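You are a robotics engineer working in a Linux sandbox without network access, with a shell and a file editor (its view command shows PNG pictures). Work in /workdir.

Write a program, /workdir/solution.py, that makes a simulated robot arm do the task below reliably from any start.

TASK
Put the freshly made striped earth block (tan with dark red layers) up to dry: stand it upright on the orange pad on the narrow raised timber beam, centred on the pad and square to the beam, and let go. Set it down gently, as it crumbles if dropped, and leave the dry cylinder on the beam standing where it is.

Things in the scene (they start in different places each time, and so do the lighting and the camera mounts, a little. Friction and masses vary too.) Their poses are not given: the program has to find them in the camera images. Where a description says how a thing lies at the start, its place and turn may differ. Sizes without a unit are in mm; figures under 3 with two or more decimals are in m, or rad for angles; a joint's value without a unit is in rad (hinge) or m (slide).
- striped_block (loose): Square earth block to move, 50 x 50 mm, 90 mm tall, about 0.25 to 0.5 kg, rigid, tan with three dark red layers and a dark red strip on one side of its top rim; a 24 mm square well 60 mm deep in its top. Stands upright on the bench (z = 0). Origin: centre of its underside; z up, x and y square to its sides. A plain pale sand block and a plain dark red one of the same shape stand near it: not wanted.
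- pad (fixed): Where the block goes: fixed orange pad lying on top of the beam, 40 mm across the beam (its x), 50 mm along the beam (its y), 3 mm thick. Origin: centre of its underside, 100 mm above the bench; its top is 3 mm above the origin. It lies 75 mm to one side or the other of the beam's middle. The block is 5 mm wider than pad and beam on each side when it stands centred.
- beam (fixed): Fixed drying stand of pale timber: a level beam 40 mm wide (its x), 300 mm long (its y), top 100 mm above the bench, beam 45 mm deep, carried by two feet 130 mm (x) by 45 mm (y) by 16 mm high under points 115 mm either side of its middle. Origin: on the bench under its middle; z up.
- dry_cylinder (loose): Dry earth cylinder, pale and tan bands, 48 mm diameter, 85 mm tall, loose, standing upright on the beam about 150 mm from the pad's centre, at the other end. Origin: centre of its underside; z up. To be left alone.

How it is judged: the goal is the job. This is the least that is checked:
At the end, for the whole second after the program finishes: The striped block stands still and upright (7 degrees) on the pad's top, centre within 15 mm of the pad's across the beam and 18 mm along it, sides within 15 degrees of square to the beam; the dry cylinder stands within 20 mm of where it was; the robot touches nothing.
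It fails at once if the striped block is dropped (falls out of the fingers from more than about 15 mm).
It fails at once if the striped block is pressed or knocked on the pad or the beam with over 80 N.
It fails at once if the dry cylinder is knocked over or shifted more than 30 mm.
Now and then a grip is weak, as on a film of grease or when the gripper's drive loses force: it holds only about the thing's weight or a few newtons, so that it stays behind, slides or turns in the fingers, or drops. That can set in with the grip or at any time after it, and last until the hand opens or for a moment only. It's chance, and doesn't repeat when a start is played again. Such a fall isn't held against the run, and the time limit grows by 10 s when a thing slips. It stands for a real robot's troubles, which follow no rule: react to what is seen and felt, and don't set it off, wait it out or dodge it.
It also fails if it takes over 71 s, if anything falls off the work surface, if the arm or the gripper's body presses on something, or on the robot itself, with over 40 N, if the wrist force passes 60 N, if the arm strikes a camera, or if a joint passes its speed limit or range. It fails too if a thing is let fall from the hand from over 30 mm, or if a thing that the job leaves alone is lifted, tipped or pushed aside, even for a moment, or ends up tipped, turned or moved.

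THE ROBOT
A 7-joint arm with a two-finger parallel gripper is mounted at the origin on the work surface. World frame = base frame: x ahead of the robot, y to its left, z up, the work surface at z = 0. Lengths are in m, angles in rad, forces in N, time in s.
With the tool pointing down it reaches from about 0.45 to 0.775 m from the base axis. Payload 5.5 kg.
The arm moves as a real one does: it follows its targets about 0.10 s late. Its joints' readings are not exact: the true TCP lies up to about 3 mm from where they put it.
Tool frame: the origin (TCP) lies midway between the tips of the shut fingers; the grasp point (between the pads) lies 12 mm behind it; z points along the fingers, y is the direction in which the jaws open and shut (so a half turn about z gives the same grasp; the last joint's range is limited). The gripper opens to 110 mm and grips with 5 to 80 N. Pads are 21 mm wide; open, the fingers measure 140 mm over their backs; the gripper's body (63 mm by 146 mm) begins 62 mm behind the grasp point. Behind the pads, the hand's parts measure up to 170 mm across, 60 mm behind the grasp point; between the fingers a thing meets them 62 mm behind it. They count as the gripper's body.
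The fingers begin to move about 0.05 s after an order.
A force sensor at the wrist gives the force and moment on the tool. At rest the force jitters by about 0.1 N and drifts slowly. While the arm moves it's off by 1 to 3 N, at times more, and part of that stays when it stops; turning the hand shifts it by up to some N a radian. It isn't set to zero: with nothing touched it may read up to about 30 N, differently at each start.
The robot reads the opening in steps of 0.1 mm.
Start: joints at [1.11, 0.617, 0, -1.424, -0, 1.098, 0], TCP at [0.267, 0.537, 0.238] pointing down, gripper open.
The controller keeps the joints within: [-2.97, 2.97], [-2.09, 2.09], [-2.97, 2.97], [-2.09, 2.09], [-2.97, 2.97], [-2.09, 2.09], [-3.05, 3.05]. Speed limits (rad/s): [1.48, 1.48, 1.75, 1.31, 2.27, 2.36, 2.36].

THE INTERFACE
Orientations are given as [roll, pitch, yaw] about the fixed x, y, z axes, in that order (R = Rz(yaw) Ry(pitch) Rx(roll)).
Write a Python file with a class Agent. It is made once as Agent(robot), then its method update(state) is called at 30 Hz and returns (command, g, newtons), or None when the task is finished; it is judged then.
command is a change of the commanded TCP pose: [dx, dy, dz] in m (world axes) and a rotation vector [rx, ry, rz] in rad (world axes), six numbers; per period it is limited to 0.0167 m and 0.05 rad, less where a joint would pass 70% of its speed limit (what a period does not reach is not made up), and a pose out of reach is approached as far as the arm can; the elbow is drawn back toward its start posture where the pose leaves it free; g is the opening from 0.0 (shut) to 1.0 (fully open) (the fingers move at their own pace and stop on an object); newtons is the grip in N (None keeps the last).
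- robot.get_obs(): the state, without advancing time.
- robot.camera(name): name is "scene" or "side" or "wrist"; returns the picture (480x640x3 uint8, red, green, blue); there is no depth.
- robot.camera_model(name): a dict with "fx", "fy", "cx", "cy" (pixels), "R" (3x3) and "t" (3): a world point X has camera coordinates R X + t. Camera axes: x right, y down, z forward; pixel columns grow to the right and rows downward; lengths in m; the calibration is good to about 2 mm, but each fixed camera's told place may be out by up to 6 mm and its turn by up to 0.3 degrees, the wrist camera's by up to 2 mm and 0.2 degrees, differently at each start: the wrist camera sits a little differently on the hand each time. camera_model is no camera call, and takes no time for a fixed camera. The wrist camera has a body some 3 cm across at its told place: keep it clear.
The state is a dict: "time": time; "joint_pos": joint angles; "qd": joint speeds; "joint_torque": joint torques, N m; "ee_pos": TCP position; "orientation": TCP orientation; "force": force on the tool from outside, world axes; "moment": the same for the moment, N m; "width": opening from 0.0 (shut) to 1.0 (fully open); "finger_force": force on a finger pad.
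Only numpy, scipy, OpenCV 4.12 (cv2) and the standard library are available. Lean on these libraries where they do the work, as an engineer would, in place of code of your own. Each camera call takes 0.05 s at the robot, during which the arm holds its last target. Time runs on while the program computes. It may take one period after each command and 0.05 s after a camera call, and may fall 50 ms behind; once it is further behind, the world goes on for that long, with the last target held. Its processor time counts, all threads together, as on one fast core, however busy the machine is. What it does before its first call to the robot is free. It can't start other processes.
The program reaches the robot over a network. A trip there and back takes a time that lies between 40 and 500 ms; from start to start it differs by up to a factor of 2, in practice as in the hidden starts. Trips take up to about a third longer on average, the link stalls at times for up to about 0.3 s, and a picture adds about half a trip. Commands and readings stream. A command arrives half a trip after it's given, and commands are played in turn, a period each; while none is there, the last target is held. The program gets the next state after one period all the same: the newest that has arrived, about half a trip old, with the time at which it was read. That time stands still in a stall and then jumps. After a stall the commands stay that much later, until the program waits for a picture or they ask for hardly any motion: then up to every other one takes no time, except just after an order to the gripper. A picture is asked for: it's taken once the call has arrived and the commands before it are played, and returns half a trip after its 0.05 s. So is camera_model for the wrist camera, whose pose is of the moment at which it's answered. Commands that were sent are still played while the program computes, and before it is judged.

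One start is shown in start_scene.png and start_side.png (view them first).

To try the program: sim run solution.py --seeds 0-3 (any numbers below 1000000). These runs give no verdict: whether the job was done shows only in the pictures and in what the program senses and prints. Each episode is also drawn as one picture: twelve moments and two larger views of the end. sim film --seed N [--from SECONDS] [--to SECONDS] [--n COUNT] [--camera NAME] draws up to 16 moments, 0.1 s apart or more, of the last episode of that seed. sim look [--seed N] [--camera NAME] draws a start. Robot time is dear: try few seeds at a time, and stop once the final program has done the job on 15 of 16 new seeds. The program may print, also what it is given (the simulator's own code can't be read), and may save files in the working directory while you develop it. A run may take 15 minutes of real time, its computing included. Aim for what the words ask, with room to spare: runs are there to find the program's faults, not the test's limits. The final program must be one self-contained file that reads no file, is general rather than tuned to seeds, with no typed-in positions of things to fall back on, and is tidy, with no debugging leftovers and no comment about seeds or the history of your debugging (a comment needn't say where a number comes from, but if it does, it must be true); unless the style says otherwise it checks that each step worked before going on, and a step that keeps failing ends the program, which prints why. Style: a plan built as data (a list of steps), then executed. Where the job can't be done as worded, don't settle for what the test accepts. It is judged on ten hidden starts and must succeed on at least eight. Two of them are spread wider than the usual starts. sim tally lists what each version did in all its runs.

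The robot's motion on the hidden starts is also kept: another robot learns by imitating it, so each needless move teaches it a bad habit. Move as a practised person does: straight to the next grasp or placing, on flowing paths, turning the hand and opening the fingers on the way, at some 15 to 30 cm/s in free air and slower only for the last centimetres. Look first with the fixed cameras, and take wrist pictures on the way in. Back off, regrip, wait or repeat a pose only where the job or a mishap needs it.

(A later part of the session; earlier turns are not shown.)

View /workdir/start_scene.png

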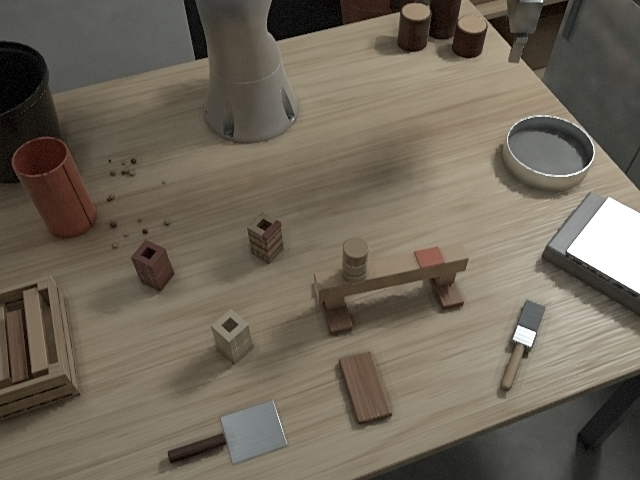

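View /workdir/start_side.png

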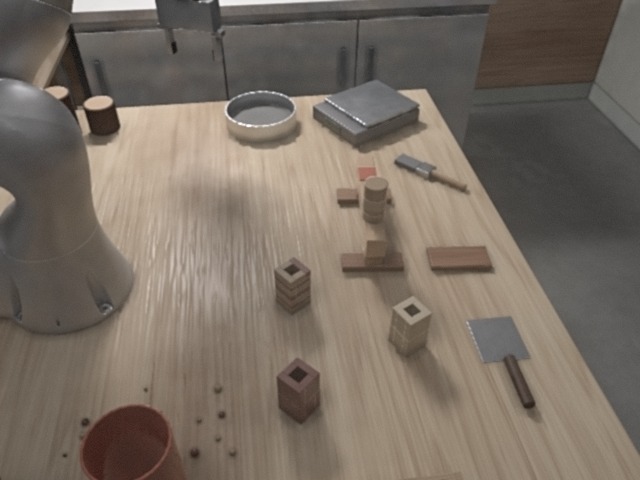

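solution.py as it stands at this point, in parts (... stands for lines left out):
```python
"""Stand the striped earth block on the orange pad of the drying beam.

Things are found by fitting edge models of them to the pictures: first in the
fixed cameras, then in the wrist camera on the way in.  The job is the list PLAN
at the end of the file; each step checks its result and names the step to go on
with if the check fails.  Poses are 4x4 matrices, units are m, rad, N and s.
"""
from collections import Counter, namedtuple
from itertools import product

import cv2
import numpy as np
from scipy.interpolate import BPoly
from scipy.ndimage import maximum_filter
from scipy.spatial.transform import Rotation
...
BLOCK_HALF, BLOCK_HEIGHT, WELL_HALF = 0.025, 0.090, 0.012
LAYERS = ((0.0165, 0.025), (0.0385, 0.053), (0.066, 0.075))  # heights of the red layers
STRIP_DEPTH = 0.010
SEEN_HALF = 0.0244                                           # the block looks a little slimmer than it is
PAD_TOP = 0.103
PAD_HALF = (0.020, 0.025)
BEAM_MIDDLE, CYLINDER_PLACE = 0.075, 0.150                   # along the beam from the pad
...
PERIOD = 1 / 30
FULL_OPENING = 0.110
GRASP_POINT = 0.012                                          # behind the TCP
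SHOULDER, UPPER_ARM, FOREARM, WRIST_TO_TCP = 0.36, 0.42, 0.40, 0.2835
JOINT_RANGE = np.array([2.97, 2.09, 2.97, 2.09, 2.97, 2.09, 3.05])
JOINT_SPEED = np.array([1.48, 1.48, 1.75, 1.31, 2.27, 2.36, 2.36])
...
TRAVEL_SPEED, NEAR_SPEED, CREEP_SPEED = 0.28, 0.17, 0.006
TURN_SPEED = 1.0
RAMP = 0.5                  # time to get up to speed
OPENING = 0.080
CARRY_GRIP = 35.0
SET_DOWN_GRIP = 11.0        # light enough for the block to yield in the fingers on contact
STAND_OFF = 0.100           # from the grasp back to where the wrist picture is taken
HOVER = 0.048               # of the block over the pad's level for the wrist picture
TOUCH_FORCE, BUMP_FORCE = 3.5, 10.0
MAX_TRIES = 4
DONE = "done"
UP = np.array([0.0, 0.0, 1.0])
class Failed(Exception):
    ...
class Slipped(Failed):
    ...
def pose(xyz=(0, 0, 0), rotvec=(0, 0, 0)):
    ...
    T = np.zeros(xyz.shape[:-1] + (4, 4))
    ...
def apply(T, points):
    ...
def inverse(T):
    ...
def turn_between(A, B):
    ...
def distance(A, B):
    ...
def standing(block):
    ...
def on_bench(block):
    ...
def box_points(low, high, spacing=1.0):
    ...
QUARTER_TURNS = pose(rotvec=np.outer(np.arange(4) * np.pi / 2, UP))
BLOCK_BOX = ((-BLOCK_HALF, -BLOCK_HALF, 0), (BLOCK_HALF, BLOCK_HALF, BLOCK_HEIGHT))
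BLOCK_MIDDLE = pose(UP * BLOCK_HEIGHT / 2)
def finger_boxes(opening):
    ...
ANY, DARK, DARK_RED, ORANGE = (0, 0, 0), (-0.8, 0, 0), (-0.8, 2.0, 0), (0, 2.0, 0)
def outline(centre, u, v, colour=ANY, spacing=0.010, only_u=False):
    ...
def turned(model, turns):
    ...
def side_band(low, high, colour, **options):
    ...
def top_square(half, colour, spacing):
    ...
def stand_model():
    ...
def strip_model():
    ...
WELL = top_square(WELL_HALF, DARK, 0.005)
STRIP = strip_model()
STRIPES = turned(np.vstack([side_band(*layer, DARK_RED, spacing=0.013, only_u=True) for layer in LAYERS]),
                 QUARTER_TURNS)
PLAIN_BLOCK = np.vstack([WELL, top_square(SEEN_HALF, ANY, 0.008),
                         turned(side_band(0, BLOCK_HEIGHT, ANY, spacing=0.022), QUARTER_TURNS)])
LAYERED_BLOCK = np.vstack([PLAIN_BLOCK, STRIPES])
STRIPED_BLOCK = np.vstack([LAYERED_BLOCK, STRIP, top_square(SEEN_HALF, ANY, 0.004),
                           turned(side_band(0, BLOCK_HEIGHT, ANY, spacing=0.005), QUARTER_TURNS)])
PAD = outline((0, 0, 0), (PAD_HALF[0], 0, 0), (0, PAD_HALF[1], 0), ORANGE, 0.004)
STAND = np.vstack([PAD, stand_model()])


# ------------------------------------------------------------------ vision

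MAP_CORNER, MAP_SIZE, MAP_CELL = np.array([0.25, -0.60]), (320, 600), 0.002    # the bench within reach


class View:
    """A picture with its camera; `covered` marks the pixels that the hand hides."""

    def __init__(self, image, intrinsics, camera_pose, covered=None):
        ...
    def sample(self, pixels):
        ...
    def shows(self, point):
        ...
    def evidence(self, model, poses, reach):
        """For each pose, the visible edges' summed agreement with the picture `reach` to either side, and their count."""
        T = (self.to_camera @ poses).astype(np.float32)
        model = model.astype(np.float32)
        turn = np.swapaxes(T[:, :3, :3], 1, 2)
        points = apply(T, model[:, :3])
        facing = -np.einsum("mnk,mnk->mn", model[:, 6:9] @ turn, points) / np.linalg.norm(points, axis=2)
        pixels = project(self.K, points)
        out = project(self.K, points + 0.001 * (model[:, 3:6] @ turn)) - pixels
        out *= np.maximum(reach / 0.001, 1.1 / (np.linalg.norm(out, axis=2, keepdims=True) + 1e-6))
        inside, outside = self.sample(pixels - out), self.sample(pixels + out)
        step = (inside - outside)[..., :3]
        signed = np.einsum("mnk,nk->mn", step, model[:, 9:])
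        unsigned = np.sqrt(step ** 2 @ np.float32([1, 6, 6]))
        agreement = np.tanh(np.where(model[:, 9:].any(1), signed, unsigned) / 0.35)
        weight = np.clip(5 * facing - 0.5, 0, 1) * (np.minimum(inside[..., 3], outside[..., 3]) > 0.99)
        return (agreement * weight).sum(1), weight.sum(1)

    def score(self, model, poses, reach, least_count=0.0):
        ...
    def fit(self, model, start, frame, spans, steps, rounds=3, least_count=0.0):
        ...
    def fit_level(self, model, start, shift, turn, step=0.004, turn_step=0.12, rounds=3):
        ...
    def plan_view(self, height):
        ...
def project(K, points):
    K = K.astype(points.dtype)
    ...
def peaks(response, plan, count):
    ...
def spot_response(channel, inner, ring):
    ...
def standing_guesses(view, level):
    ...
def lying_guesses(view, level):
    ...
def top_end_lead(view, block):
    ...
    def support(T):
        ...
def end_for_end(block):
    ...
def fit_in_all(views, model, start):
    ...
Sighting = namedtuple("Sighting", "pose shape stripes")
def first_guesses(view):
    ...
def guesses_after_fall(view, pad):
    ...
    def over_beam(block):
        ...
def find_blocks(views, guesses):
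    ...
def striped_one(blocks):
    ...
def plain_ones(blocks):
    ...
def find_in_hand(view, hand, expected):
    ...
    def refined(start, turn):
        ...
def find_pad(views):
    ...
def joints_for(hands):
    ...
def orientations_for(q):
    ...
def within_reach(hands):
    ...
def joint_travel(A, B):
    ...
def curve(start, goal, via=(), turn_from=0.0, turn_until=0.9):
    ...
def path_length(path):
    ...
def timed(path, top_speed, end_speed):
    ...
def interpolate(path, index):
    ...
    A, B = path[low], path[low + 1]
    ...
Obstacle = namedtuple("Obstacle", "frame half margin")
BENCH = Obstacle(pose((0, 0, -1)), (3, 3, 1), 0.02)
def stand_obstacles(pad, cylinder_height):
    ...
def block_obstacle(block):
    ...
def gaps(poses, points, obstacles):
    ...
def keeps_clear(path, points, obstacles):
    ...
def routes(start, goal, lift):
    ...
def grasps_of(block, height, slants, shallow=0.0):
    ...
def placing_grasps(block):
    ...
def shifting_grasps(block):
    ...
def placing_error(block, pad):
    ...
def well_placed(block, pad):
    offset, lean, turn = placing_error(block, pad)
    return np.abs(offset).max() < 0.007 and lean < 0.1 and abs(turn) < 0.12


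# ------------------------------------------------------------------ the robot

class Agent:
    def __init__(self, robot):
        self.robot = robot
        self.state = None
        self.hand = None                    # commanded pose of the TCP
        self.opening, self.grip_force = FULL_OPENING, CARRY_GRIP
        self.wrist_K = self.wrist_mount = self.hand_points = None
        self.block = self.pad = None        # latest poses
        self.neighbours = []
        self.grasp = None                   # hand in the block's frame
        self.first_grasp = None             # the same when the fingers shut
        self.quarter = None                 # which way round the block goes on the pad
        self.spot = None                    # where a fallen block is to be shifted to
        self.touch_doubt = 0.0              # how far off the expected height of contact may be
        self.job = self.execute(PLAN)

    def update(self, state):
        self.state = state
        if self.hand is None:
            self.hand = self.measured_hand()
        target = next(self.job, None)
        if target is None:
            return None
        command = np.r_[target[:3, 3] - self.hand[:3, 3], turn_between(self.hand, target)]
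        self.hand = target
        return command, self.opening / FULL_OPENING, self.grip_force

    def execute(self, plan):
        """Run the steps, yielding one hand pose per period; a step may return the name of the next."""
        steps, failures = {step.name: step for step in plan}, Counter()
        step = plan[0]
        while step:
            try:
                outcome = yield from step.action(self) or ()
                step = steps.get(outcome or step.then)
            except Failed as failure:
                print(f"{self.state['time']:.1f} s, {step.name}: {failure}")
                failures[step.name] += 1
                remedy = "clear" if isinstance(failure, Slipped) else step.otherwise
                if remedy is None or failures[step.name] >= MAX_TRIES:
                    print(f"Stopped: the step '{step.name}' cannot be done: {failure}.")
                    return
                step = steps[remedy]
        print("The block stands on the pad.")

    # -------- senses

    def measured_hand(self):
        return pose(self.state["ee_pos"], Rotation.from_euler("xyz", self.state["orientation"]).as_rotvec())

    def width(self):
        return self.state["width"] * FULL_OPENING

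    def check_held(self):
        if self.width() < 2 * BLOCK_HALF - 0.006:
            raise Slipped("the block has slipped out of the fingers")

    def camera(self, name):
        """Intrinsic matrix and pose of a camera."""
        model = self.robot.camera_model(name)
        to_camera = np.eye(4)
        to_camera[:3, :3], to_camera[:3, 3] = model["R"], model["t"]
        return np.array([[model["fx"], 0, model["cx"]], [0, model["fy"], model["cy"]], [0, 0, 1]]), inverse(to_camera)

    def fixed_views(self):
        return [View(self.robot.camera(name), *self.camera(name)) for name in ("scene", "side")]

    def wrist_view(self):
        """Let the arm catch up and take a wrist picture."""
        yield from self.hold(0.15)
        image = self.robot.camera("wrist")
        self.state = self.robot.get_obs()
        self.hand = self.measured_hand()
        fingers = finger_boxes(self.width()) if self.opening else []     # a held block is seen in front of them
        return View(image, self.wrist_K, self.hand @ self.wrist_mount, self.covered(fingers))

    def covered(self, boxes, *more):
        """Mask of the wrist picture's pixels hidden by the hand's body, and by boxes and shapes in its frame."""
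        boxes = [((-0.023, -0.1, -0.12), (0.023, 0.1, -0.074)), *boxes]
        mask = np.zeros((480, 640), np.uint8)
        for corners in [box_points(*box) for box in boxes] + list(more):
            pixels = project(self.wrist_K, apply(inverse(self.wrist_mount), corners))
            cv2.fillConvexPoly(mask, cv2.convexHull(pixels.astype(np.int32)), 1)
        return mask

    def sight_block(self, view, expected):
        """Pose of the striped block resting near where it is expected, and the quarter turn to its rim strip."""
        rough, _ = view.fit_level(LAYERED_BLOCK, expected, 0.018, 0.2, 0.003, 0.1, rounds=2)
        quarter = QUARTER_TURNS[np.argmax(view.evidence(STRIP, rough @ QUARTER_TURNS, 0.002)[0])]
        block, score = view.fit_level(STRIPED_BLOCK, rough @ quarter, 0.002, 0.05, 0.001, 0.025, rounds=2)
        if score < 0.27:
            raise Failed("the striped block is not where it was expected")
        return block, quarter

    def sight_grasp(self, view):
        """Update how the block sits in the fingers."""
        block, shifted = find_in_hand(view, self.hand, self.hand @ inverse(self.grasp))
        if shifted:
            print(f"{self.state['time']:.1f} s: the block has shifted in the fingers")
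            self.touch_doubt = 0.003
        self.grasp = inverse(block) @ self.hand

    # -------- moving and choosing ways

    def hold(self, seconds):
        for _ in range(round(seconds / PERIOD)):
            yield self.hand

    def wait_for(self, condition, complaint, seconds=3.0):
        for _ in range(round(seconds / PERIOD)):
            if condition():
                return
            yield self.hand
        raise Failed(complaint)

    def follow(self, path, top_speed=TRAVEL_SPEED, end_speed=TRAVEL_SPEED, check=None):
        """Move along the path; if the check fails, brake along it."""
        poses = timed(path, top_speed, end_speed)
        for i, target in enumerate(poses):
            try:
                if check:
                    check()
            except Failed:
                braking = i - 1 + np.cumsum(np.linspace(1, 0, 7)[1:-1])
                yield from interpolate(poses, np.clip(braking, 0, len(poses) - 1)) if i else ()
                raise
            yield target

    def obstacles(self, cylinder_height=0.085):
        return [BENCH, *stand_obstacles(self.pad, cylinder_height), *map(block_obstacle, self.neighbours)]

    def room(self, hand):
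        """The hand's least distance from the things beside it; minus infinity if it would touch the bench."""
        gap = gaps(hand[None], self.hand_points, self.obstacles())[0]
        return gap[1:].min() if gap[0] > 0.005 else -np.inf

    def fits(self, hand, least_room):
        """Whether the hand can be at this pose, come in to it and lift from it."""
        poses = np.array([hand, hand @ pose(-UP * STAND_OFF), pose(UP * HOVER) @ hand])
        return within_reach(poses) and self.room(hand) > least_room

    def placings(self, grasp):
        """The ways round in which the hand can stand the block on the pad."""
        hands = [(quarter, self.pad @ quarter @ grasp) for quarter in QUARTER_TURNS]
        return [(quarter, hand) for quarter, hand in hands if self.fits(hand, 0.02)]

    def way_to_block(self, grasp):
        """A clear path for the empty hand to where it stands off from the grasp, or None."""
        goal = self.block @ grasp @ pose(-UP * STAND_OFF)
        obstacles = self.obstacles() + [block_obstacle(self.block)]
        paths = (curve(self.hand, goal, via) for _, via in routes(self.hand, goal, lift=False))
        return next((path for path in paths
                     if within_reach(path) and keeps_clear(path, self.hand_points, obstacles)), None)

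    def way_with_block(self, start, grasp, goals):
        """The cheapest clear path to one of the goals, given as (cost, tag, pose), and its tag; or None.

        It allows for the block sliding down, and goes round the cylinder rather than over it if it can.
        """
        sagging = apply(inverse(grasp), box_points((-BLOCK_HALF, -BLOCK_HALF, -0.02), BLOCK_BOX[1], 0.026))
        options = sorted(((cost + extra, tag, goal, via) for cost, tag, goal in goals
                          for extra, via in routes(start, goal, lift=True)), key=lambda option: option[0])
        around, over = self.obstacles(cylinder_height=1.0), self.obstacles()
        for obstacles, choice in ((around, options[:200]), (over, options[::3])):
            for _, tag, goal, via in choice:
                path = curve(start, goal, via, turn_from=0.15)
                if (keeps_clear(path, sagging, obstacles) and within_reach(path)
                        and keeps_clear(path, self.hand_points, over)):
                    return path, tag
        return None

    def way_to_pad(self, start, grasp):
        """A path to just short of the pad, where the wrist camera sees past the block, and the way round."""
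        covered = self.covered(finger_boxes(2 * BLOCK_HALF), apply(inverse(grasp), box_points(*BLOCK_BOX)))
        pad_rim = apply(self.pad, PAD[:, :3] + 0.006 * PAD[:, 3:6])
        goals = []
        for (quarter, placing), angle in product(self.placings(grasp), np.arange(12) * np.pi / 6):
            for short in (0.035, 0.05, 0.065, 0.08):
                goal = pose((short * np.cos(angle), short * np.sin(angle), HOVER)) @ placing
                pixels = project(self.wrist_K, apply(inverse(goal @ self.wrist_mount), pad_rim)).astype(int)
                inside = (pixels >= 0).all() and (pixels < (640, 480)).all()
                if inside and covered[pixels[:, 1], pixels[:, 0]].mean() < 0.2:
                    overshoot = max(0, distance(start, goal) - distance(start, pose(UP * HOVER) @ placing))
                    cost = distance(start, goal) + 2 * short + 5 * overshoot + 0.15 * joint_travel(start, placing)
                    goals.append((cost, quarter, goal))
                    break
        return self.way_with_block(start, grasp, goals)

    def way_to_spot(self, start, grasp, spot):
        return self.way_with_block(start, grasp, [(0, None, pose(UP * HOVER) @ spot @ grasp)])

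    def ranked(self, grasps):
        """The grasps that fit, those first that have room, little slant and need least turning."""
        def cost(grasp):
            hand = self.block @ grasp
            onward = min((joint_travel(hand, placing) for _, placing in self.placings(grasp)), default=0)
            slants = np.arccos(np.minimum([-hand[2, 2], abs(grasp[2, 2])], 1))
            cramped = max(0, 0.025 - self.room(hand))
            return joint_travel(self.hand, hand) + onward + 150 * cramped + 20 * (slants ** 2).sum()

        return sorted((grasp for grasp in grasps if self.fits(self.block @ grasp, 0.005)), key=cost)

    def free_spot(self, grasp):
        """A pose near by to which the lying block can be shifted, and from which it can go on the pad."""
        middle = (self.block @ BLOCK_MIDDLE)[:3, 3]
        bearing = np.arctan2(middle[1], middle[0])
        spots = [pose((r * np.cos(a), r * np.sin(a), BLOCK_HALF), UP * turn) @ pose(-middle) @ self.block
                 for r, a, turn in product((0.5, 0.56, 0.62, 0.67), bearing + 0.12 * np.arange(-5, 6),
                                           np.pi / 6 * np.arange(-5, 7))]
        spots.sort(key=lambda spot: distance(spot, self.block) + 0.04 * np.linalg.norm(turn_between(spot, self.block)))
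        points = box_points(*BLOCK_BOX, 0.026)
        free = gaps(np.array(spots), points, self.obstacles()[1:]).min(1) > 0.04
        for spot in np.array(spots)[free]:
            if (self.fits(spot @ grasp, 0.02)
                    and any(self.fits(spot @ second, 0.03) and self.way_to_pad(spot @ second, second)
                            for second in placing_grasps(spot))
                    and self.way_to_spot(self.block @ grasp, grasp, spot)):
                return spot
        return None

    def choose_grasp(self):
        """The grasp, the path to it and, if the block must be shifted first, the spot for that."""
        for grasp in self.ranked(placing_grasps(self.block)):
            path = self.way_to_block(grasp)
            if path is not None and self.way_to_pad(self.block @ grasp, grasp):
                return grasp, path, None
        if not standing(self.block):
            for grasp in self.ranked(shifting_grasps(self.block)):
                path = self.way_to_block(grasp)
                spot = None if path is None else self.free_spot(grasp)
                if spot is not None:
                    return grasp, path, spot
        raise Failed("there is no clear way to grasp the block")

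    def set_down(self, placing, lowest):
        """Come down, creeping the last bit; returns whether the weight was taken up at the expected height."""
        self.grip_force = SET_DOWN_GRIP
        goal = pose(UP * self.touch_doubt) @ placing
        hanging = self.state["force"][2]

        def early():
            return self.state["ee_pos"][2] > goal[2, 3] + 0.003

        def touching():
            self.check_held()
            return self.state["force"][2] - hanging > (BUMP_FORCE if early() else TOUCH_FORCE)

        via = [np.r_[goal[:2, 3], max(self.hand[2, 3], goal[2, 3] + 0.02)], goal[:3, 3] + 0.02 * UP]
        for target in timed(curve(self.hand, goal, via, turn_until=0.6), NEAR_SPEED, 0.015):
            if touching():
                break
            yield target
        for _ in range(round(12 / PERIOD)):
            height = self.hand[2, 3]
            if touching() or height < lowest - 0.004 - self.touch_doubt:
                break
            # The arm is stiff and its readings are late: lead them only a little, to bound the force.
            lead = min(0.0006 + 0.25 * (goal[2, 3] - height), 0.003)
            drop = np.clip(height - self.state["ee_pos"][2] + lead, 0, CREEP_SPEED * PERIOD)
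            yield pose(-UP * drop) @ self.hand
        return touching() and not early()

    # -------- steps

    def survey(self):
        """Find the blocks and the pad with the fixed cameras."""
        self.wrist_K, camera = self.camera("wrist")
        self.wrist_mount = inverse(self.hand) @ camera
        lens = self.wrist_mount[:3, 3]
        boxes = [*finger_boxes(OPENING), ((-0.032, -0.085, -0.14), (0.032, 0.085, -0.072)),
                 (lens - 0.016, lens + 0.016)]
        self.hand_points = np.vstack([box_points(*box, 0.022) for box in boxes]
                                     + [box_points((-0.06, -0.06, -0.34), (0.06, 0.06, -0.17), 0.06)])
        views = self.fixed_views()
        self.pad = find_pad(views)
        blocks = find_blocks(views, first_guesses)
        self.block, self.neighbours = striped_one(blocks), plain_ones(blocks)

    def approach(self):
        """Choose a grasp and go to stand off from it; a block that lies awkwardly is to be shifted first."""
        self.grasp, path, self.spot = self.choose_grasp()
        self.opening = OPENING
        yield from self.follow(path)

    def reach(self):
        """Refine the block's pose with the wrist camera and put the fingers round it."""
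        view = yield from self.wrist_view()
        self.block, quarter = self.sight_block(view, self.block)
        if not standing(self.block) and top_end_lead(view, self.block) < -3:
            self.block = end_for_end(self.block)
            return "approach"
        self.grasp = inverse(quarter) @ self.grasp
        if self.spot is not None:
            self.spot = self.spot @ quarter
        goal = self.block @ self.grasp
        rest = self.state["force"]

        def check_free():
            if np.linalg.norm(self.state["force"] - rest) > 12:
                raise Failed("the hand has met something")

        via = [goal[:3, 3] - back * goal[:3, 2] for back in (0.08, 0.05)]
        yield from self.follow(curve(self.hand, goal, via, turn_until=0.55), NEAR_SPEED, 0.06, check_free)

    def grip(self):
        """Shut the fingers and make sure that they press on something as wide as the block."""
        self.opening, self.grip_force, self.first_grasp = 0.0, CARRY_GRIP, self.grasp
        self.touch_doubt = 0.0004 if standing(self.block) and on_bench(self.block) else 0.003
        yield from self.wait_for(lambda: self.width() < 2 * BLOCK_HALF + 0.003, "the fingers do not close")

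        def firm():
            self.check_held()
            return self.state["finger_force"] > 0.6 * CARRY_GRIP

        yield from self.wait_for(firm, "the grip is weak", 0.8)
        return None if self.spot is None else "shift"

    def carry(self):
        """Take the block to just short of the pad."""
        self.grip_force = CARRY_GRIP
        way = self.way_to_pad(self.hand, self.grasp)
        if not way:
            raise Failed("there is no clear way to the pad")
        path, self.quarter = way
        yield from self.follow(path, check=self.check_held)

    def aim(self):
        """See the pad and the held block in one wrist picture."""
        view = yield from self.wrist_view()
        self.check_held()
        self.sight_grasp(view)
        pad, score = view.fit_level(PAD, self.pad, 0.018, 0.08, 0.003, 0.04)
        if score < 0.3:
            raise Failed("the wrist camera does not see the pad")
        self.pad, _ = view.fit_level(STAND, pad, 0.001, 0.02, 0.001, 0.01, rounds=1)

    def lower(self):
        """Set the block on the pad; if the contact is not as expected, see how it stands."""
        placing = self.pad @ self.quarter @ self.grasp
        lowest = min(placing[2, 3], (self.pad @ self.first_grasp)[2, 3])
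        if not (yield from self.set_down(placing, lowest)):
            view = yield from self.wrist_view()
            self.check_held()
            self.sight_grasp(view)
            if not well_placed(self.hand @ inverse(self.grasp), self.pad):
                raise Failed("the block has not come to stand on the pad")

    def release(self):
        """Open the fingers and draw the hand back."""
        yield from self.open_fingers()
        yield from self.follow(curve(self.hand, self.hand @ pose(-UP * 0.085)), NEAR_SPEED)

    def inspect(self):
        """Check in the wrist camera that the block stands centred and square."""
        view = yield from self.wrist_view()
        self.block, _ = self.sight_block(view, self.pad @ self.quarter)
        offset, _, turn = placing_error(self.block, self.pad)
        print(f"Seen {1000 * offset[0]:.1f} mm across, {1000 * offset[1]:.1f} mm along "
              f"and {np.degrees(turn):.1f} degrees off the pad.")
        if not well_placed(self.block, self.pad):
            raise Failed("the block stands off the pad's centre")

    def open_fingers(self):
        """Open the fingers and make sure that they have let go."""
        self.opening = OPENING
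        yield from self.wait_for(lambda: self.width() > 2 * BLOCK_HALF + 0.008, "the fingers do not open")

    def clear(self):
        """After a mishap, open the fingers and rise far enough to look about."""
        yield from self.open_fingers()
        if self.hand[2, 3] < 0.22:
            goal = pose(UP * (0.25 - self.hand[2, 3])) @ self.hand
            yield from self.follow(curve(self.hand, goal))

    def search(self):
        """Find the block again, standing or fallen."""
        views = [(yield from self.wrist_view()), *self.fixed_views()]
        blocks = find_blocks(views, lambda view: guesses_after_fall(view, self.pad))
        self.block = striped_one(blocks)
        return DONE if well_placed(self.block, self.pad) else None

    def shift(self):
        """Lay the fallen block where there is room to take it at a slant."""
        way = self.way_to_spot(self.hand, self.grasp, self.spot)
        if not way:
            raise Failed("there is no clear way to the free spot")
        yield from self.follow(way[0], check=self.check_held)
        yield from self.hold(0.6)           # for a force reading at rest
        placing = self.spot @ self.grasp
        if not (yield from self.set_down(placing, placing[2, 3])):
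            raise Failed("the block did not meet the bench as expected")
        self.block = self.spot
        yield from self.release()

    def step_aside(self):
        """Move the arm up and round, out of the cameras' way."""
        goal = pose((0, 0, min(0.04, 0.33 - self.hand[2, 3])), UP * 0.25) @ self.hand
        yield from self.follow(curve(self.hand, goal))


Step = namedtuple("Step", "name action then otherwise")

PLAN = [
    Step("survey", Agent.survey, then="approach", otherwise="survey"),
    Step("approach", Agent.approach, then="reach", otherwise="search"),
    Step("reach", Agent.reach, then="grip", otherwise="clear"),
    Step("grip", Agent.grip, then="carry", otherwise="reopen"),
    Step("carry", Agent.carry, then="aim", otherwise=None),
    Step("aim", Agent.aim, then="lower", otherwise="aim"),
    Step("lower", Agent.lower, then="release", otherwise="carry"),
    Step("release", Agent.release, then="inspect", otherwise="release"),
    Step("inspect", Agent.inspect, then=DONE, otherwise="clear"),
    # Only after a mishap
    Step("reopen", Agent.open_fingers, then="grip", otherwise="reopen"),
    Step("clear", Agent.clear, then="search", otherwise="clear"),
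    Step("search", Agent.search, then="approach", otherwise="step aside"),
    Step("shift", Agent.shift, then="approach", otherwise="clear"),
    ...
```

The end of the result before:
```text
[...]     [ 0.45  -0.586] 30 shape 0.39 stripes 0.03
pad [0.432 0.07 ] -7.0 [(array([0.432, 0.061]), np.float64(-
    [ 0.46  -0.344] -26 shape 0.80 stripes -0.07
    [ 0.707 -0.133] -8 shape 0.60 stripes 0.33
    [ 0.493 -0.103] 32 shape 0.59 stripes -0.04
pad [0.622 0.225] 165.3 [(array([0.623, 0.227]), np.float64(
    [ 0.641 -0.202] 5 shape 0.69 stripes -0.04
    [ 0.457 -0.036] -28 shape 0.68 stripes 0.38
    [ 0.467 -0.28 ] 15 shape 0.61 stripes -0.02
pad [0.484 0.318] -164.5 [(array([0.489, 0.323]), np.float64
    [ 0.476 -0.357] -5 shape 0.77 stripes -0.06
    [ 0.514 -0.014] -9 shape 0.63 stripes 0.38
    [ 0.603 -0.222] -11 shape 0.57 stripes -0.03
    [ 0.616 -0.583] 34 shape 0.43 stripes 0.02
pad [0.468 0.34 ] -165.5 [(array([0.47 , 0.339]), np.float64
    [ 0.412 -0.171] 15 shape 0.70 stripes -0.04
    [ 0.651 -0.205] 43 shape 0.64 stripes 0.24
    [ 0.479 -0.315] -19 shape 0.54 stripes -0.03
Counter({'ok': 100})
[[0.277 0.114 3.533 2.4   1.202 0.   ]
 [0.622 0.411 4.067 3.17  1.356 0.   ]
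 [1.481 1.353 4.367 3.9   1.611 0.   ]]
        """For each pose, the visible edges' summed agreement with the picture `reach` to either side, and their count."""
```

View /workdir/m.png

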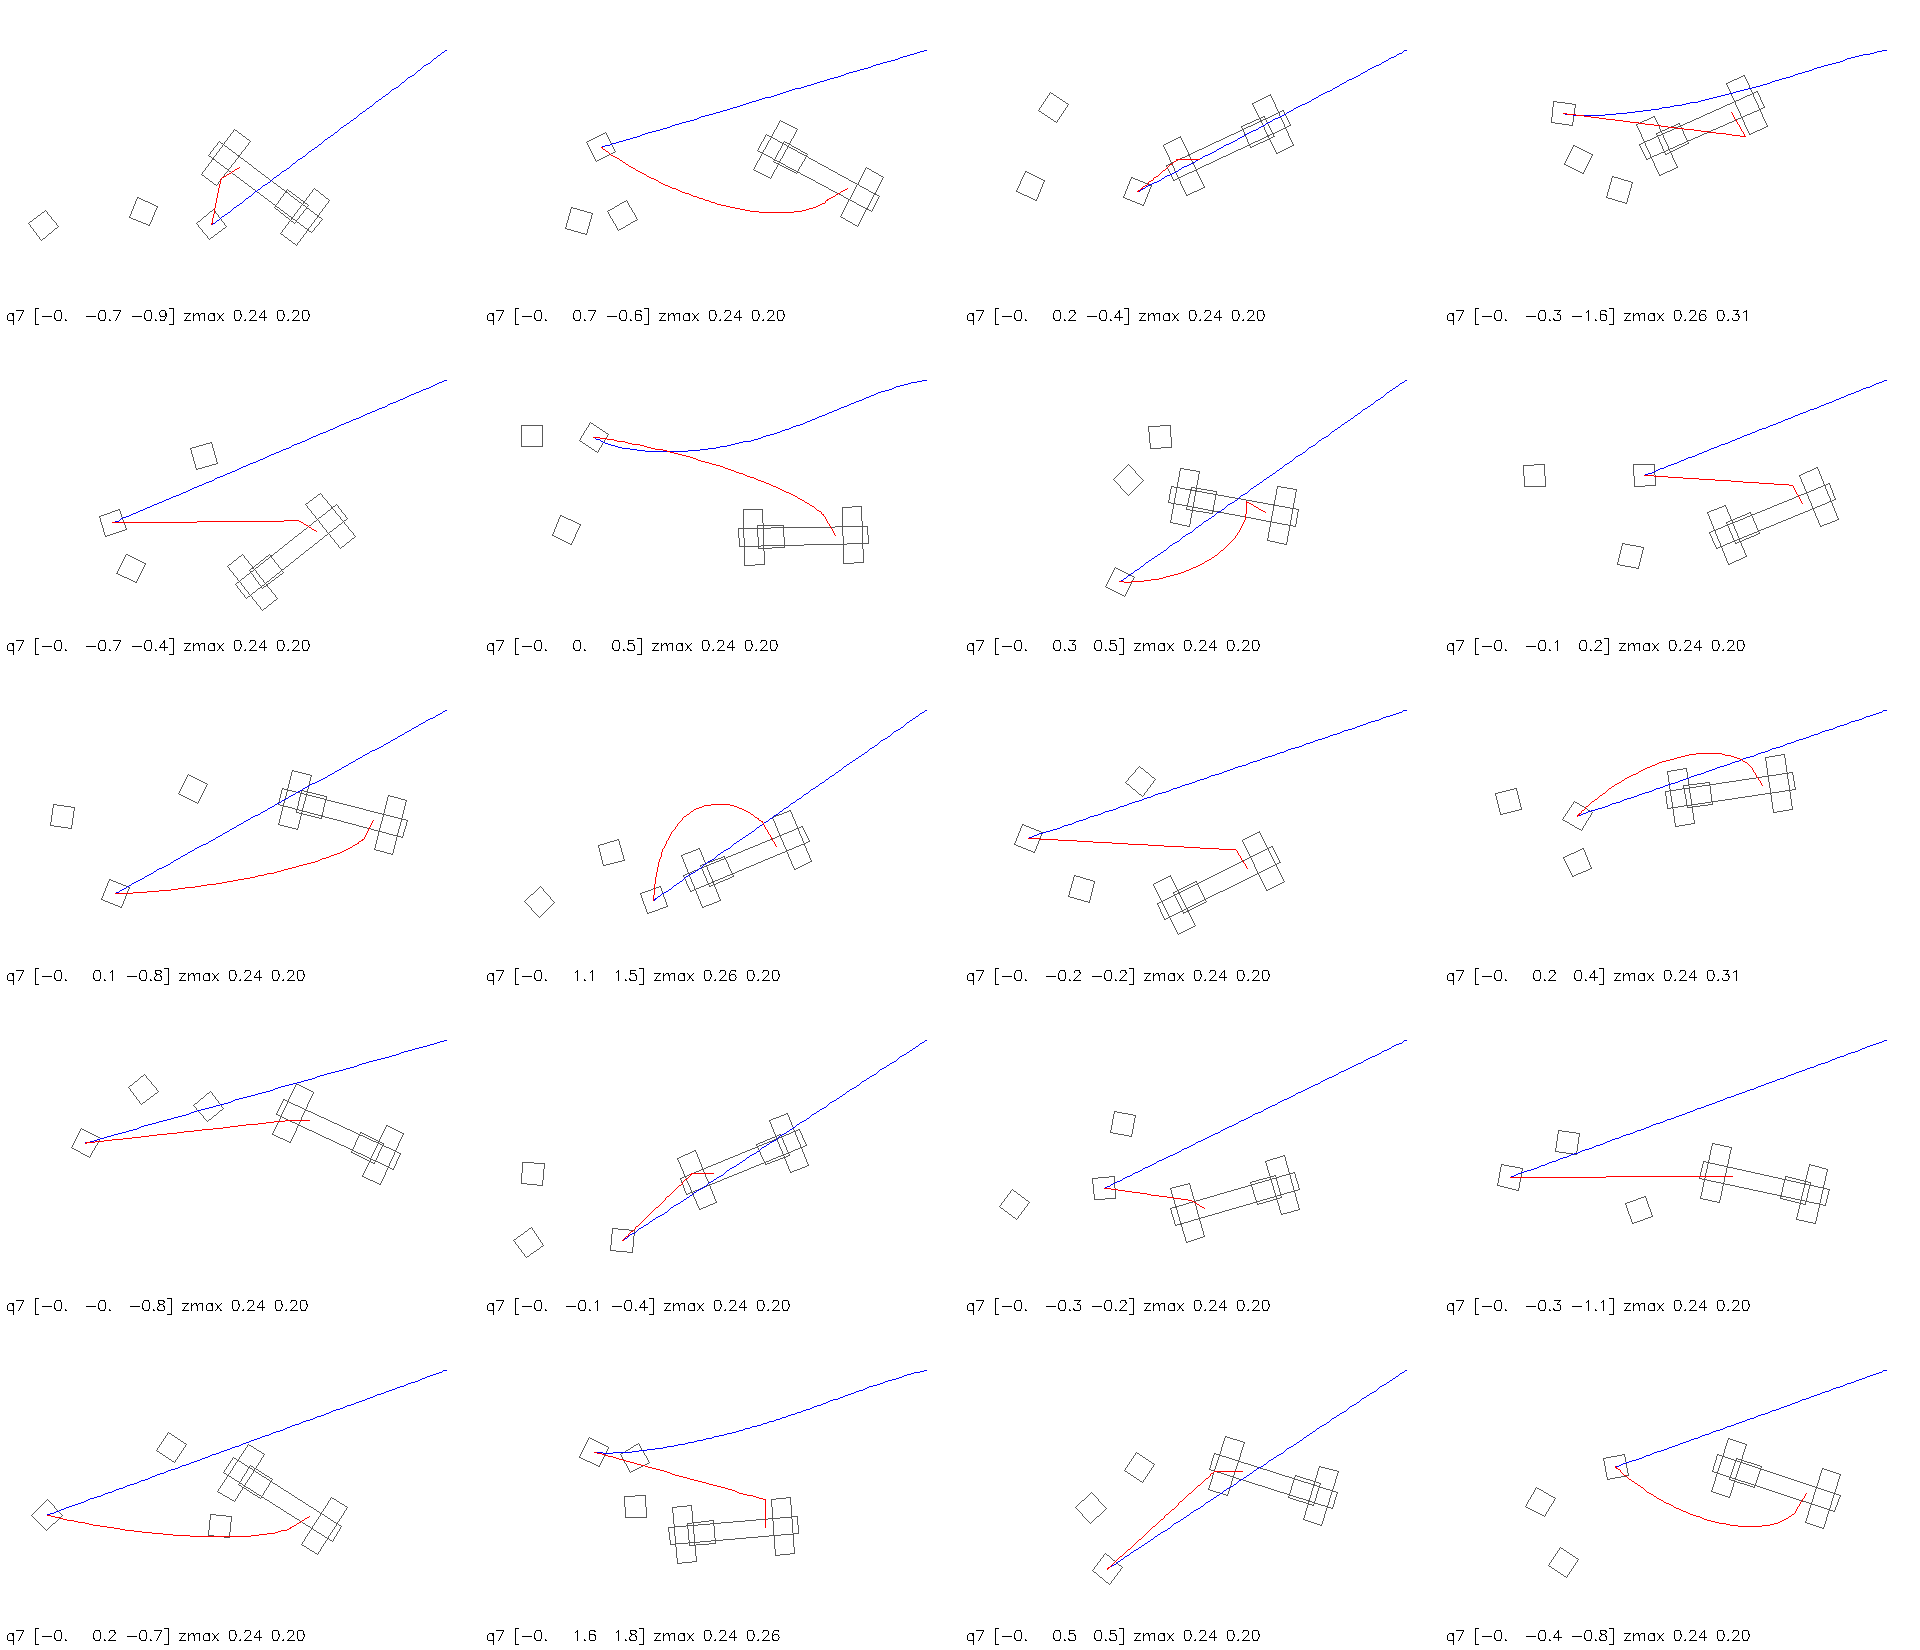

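```bash
cd /workdir; python - <<'E'
s=open('solution.py').read()
def rep(a,b,n=1):
    global s
    assert s.count(a)==n,a
    s=s.replace(a,b)
def between(a,b,new):
    global s
    i=s.index(a);j=s.index(b,i);s=s[:i]+new+s[j:]
rep("np.array([0.25, -0.60])","np.array([0.25, -0.55])")
rep('''"""For each pose, the visible edges' summed agreement with the picture `reach` to either side, and their count."""''','''"""For each pose, the visible edges' summed agreement with the picture, and their count.

        The picture is compared at `reach` to either side of each edge.
        """''')
between("    def grip(self):","    def aim(self):",'''    def shut(self):
        """Order the fingers shut."""
        self.opening, self.grip_force, self.first_grasp = 0.0, CARRY_GRIP, self.grasp
        self.touch_doubt = 0.0004 if standing(self.block) and on_bench(self.block) else 0.003
        yield self.hand

    def plan_carry(self):
        """Find the way to just short of the pad, or to the spot where the block is to be shifted."""
        if self.spot is None:
            way = self.way_to_pad(self.hand, self.grasp)
        else:
            way = self.way_to_spot(self.hand, self.grasp, self.spot)
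        if not way:
            raise Failed("there is no clear way to carry the block")
        self.path, self.quarter = way

    def check_grip(self):
        """Make sure that the fingers press firmly on something as wide as the block."""
        def firm():
            self.check_held()
            return self.state["finger_force"] > 0.6 * CARRY_GRIP

        yield from self.wait_for(lambda: self.width() < 2 * BLOCK_HALF + 0.003, "the fingers do not close")
        yield from self.wait_for(firm, "the grip is weak", 0.8)

    def carry(self):
        """Lift the block and take it along the planned way, watching for a slip."""
        self.grip_force = CARRY_GRIP
        yield from self.follow(self.path, check=self.check_held)
        return None if self.spot is None else "lay down"

''')
between("    def shift(self):","        yield from self.hold(0.6)",'''    def lay_down(self):
        """Lay the fallen block where there is room to take it at a slant."""
''')
between("PLAN = [",'    Step("aim"','''PLAN = [
    Step("survey", Agent.survey, then="approach", otherwise="survey"),
    Step("approach", Agent.approach, then="reach", otherwise="search"),
    Step("reach", Agent.reach, then="shut", otherwise="clear"),
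    Step("shut", Agent.shut, then="plan carry", otherwise=None),
    Step("plan carry", Agent.plan_carry, then="check grip", otherwise="clear"),
    Step("check grip", Agent.check_grip, then="carry", otherwise="reopen"),
    Step("carry", Agent.carry, then="aim", otherwise="clear"),
''')
rep('then="release", otherwise="carry")','then="release", otherwise="replan")')
rep('Step("reopen", Agent.open_fingers, then="grip", otherwise="reopen"),','Step("reopen", Agent.open_fingers, then="shut", otherwise="reopen"),\n    Step("replan", Agent.plan_carry, then="carry", otherwise=None),')
rep('Step("shift", Agent.shift,','Step("lay down", Agent.lay_down,')
rep("        self.quarter = None  ","        self.path = None                    # along which the block is to be carried\n        self.quarter = None  ")
rep("with if the check fails.  Poses","with if the check fails, and a slip always leads to \"clear\".\nPoses")
open('solution.py','w').write(s)
w=open('wrap.txt').read().replace("'lower','grip')","'lower')");open('wrap.txt','w').write(w)
E
sim run solution.py --seeds 100-107
```

```text
seed 100: ran (16.51 s, 0.59 s of it while the program computed)
  peaks (forces smoothed over 0.04 s; joint_speed as a share of its limit): {'wrist_N': 16.78, 'joint_speed': 0.45}
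  printed:
    Seen -0.6 mm across, 0.0 mm along and -0.4 degrees off the pad.
    The block stands on the pad.
seed 101: ran (15.06 s, 0.55 s of it while the program computed)
  peaks (forces smoothed over 0.04 s; joint_speed as a share of its limit): {'wrist_N': 13.36, 'joint_speed': 0.48}
  printed:
    Seen 0.8 mm across, 0.2 mm along and 0.7 degrees off the pad.
    The block stands on the pad.
seed 102: ran (17.93 s, 0.59 s of it while the program computed)
  peaks (forces smoothed over 0.04 s; joint_speed as a share of its limit): {'wrist_N': 13.09, 'joint_speed': 0.49}
  printed:
    Seen 0.2 mm across, 0.3 mm along and 1.1 degrees off the pad.
    The block stands on the pad.
seed 103: ran (17.64 s, 0.68 s of it while the program computed)
  peaks (forces smoothed over 0.04 s; joint_speed as a share of its limit): {'wrist_N': 10.44, 'joint_speed': 0.46}
  printed:
    Seen 0.6 mm across, 0.1 mm along and 0.4 degrees off the pad.
    The block stands on the pad.
seed 104: ran (17.12 s, 0.66 s of it while the program computed)
  peaks (forces smoothed over 0.04 s; joint_speed as a share of its limit): {'wrist_N': 25.94, 'joint_speed': 0.5}
  printed:
    Seen 0.1 mm across, 0.6 mm along and 0.4 degrees off the pad.
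    The block stands on the pad.
seed 105: ran (17.41 s, 0.44 s of it while the program computed)
  peaks (forces smoothed over 0.04 s; joint_speed as a share of its limit): {'wrist_N': 17.97, 'joint_speed': 0.47}
  printed:
    Seen 0.0 mm across, 0.7 mm along and 0.4 degrees off the pad.
    The block stands on the pad.
seed 106: ran (14.86 s, 0.59 s of it while the program computed)
  peaks (forces smoothed over 0.04 s; joint_speed as a share of its limit): {'wrist_N': 7.71, 'joint_speed': 0.49}
  printed:
    Seen 0.5 mm across, -0.2 mm along and 0.4 degrees off the pad.
    The block stands on the pad.
seed 107: ran (26.46 s, 2.48 s of it while the program computed)
  peaks (forces smoothed over 0.04 s; joint_speed as a share of its limit): {'wrist_N': 16.95, 'joint_speed': 0.5}
  printed:
    8.8 s, carry: the block has slipped out of the fingers
    Seen 0.5 mm across, 0.1 mm along and 0.7 degrees off the pad.
    The block stands on the pad.
seed 100 drawn, picture: /workdir/pics/film_47_100.png
seed 101 drawn, picture: /workdir/pics/film_47_101.png
seed 102 drawn, picture: /workdir/pics/film_47_102.png
seed 103 drawn, picture: /workdir/pics/film_47_103.png
seed 104 drawn, picture: /workdir/pics/film_47_104.png
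seed 105 drawn, picture: /workdir/pics/film_47_105.png
seed 106 drawn, picture: /workdir/pics/film_47_106.png
seed 107 drawn, picture: /workdir/pics/film_47_107.png
8 run
```

View /workdir/pics/film_47_107.png

```bash
cd /workdir; cat > ends.py <<'E'
import sys,cv2,numpy as np
I=[cv2.resize(cv2.imread(f)[675:],None,fx=.8,fy=.8,interpolation=cv2.INTER_AREA) for f in sys.argv[1:]]
cv2.imwrite('m.png',np.vstack([np.hstack(I[i:i+2]) for i in range(0,len(I),2)]))
E
python ends.py pics/film_47_10*.png
```

View /workdir/m.png

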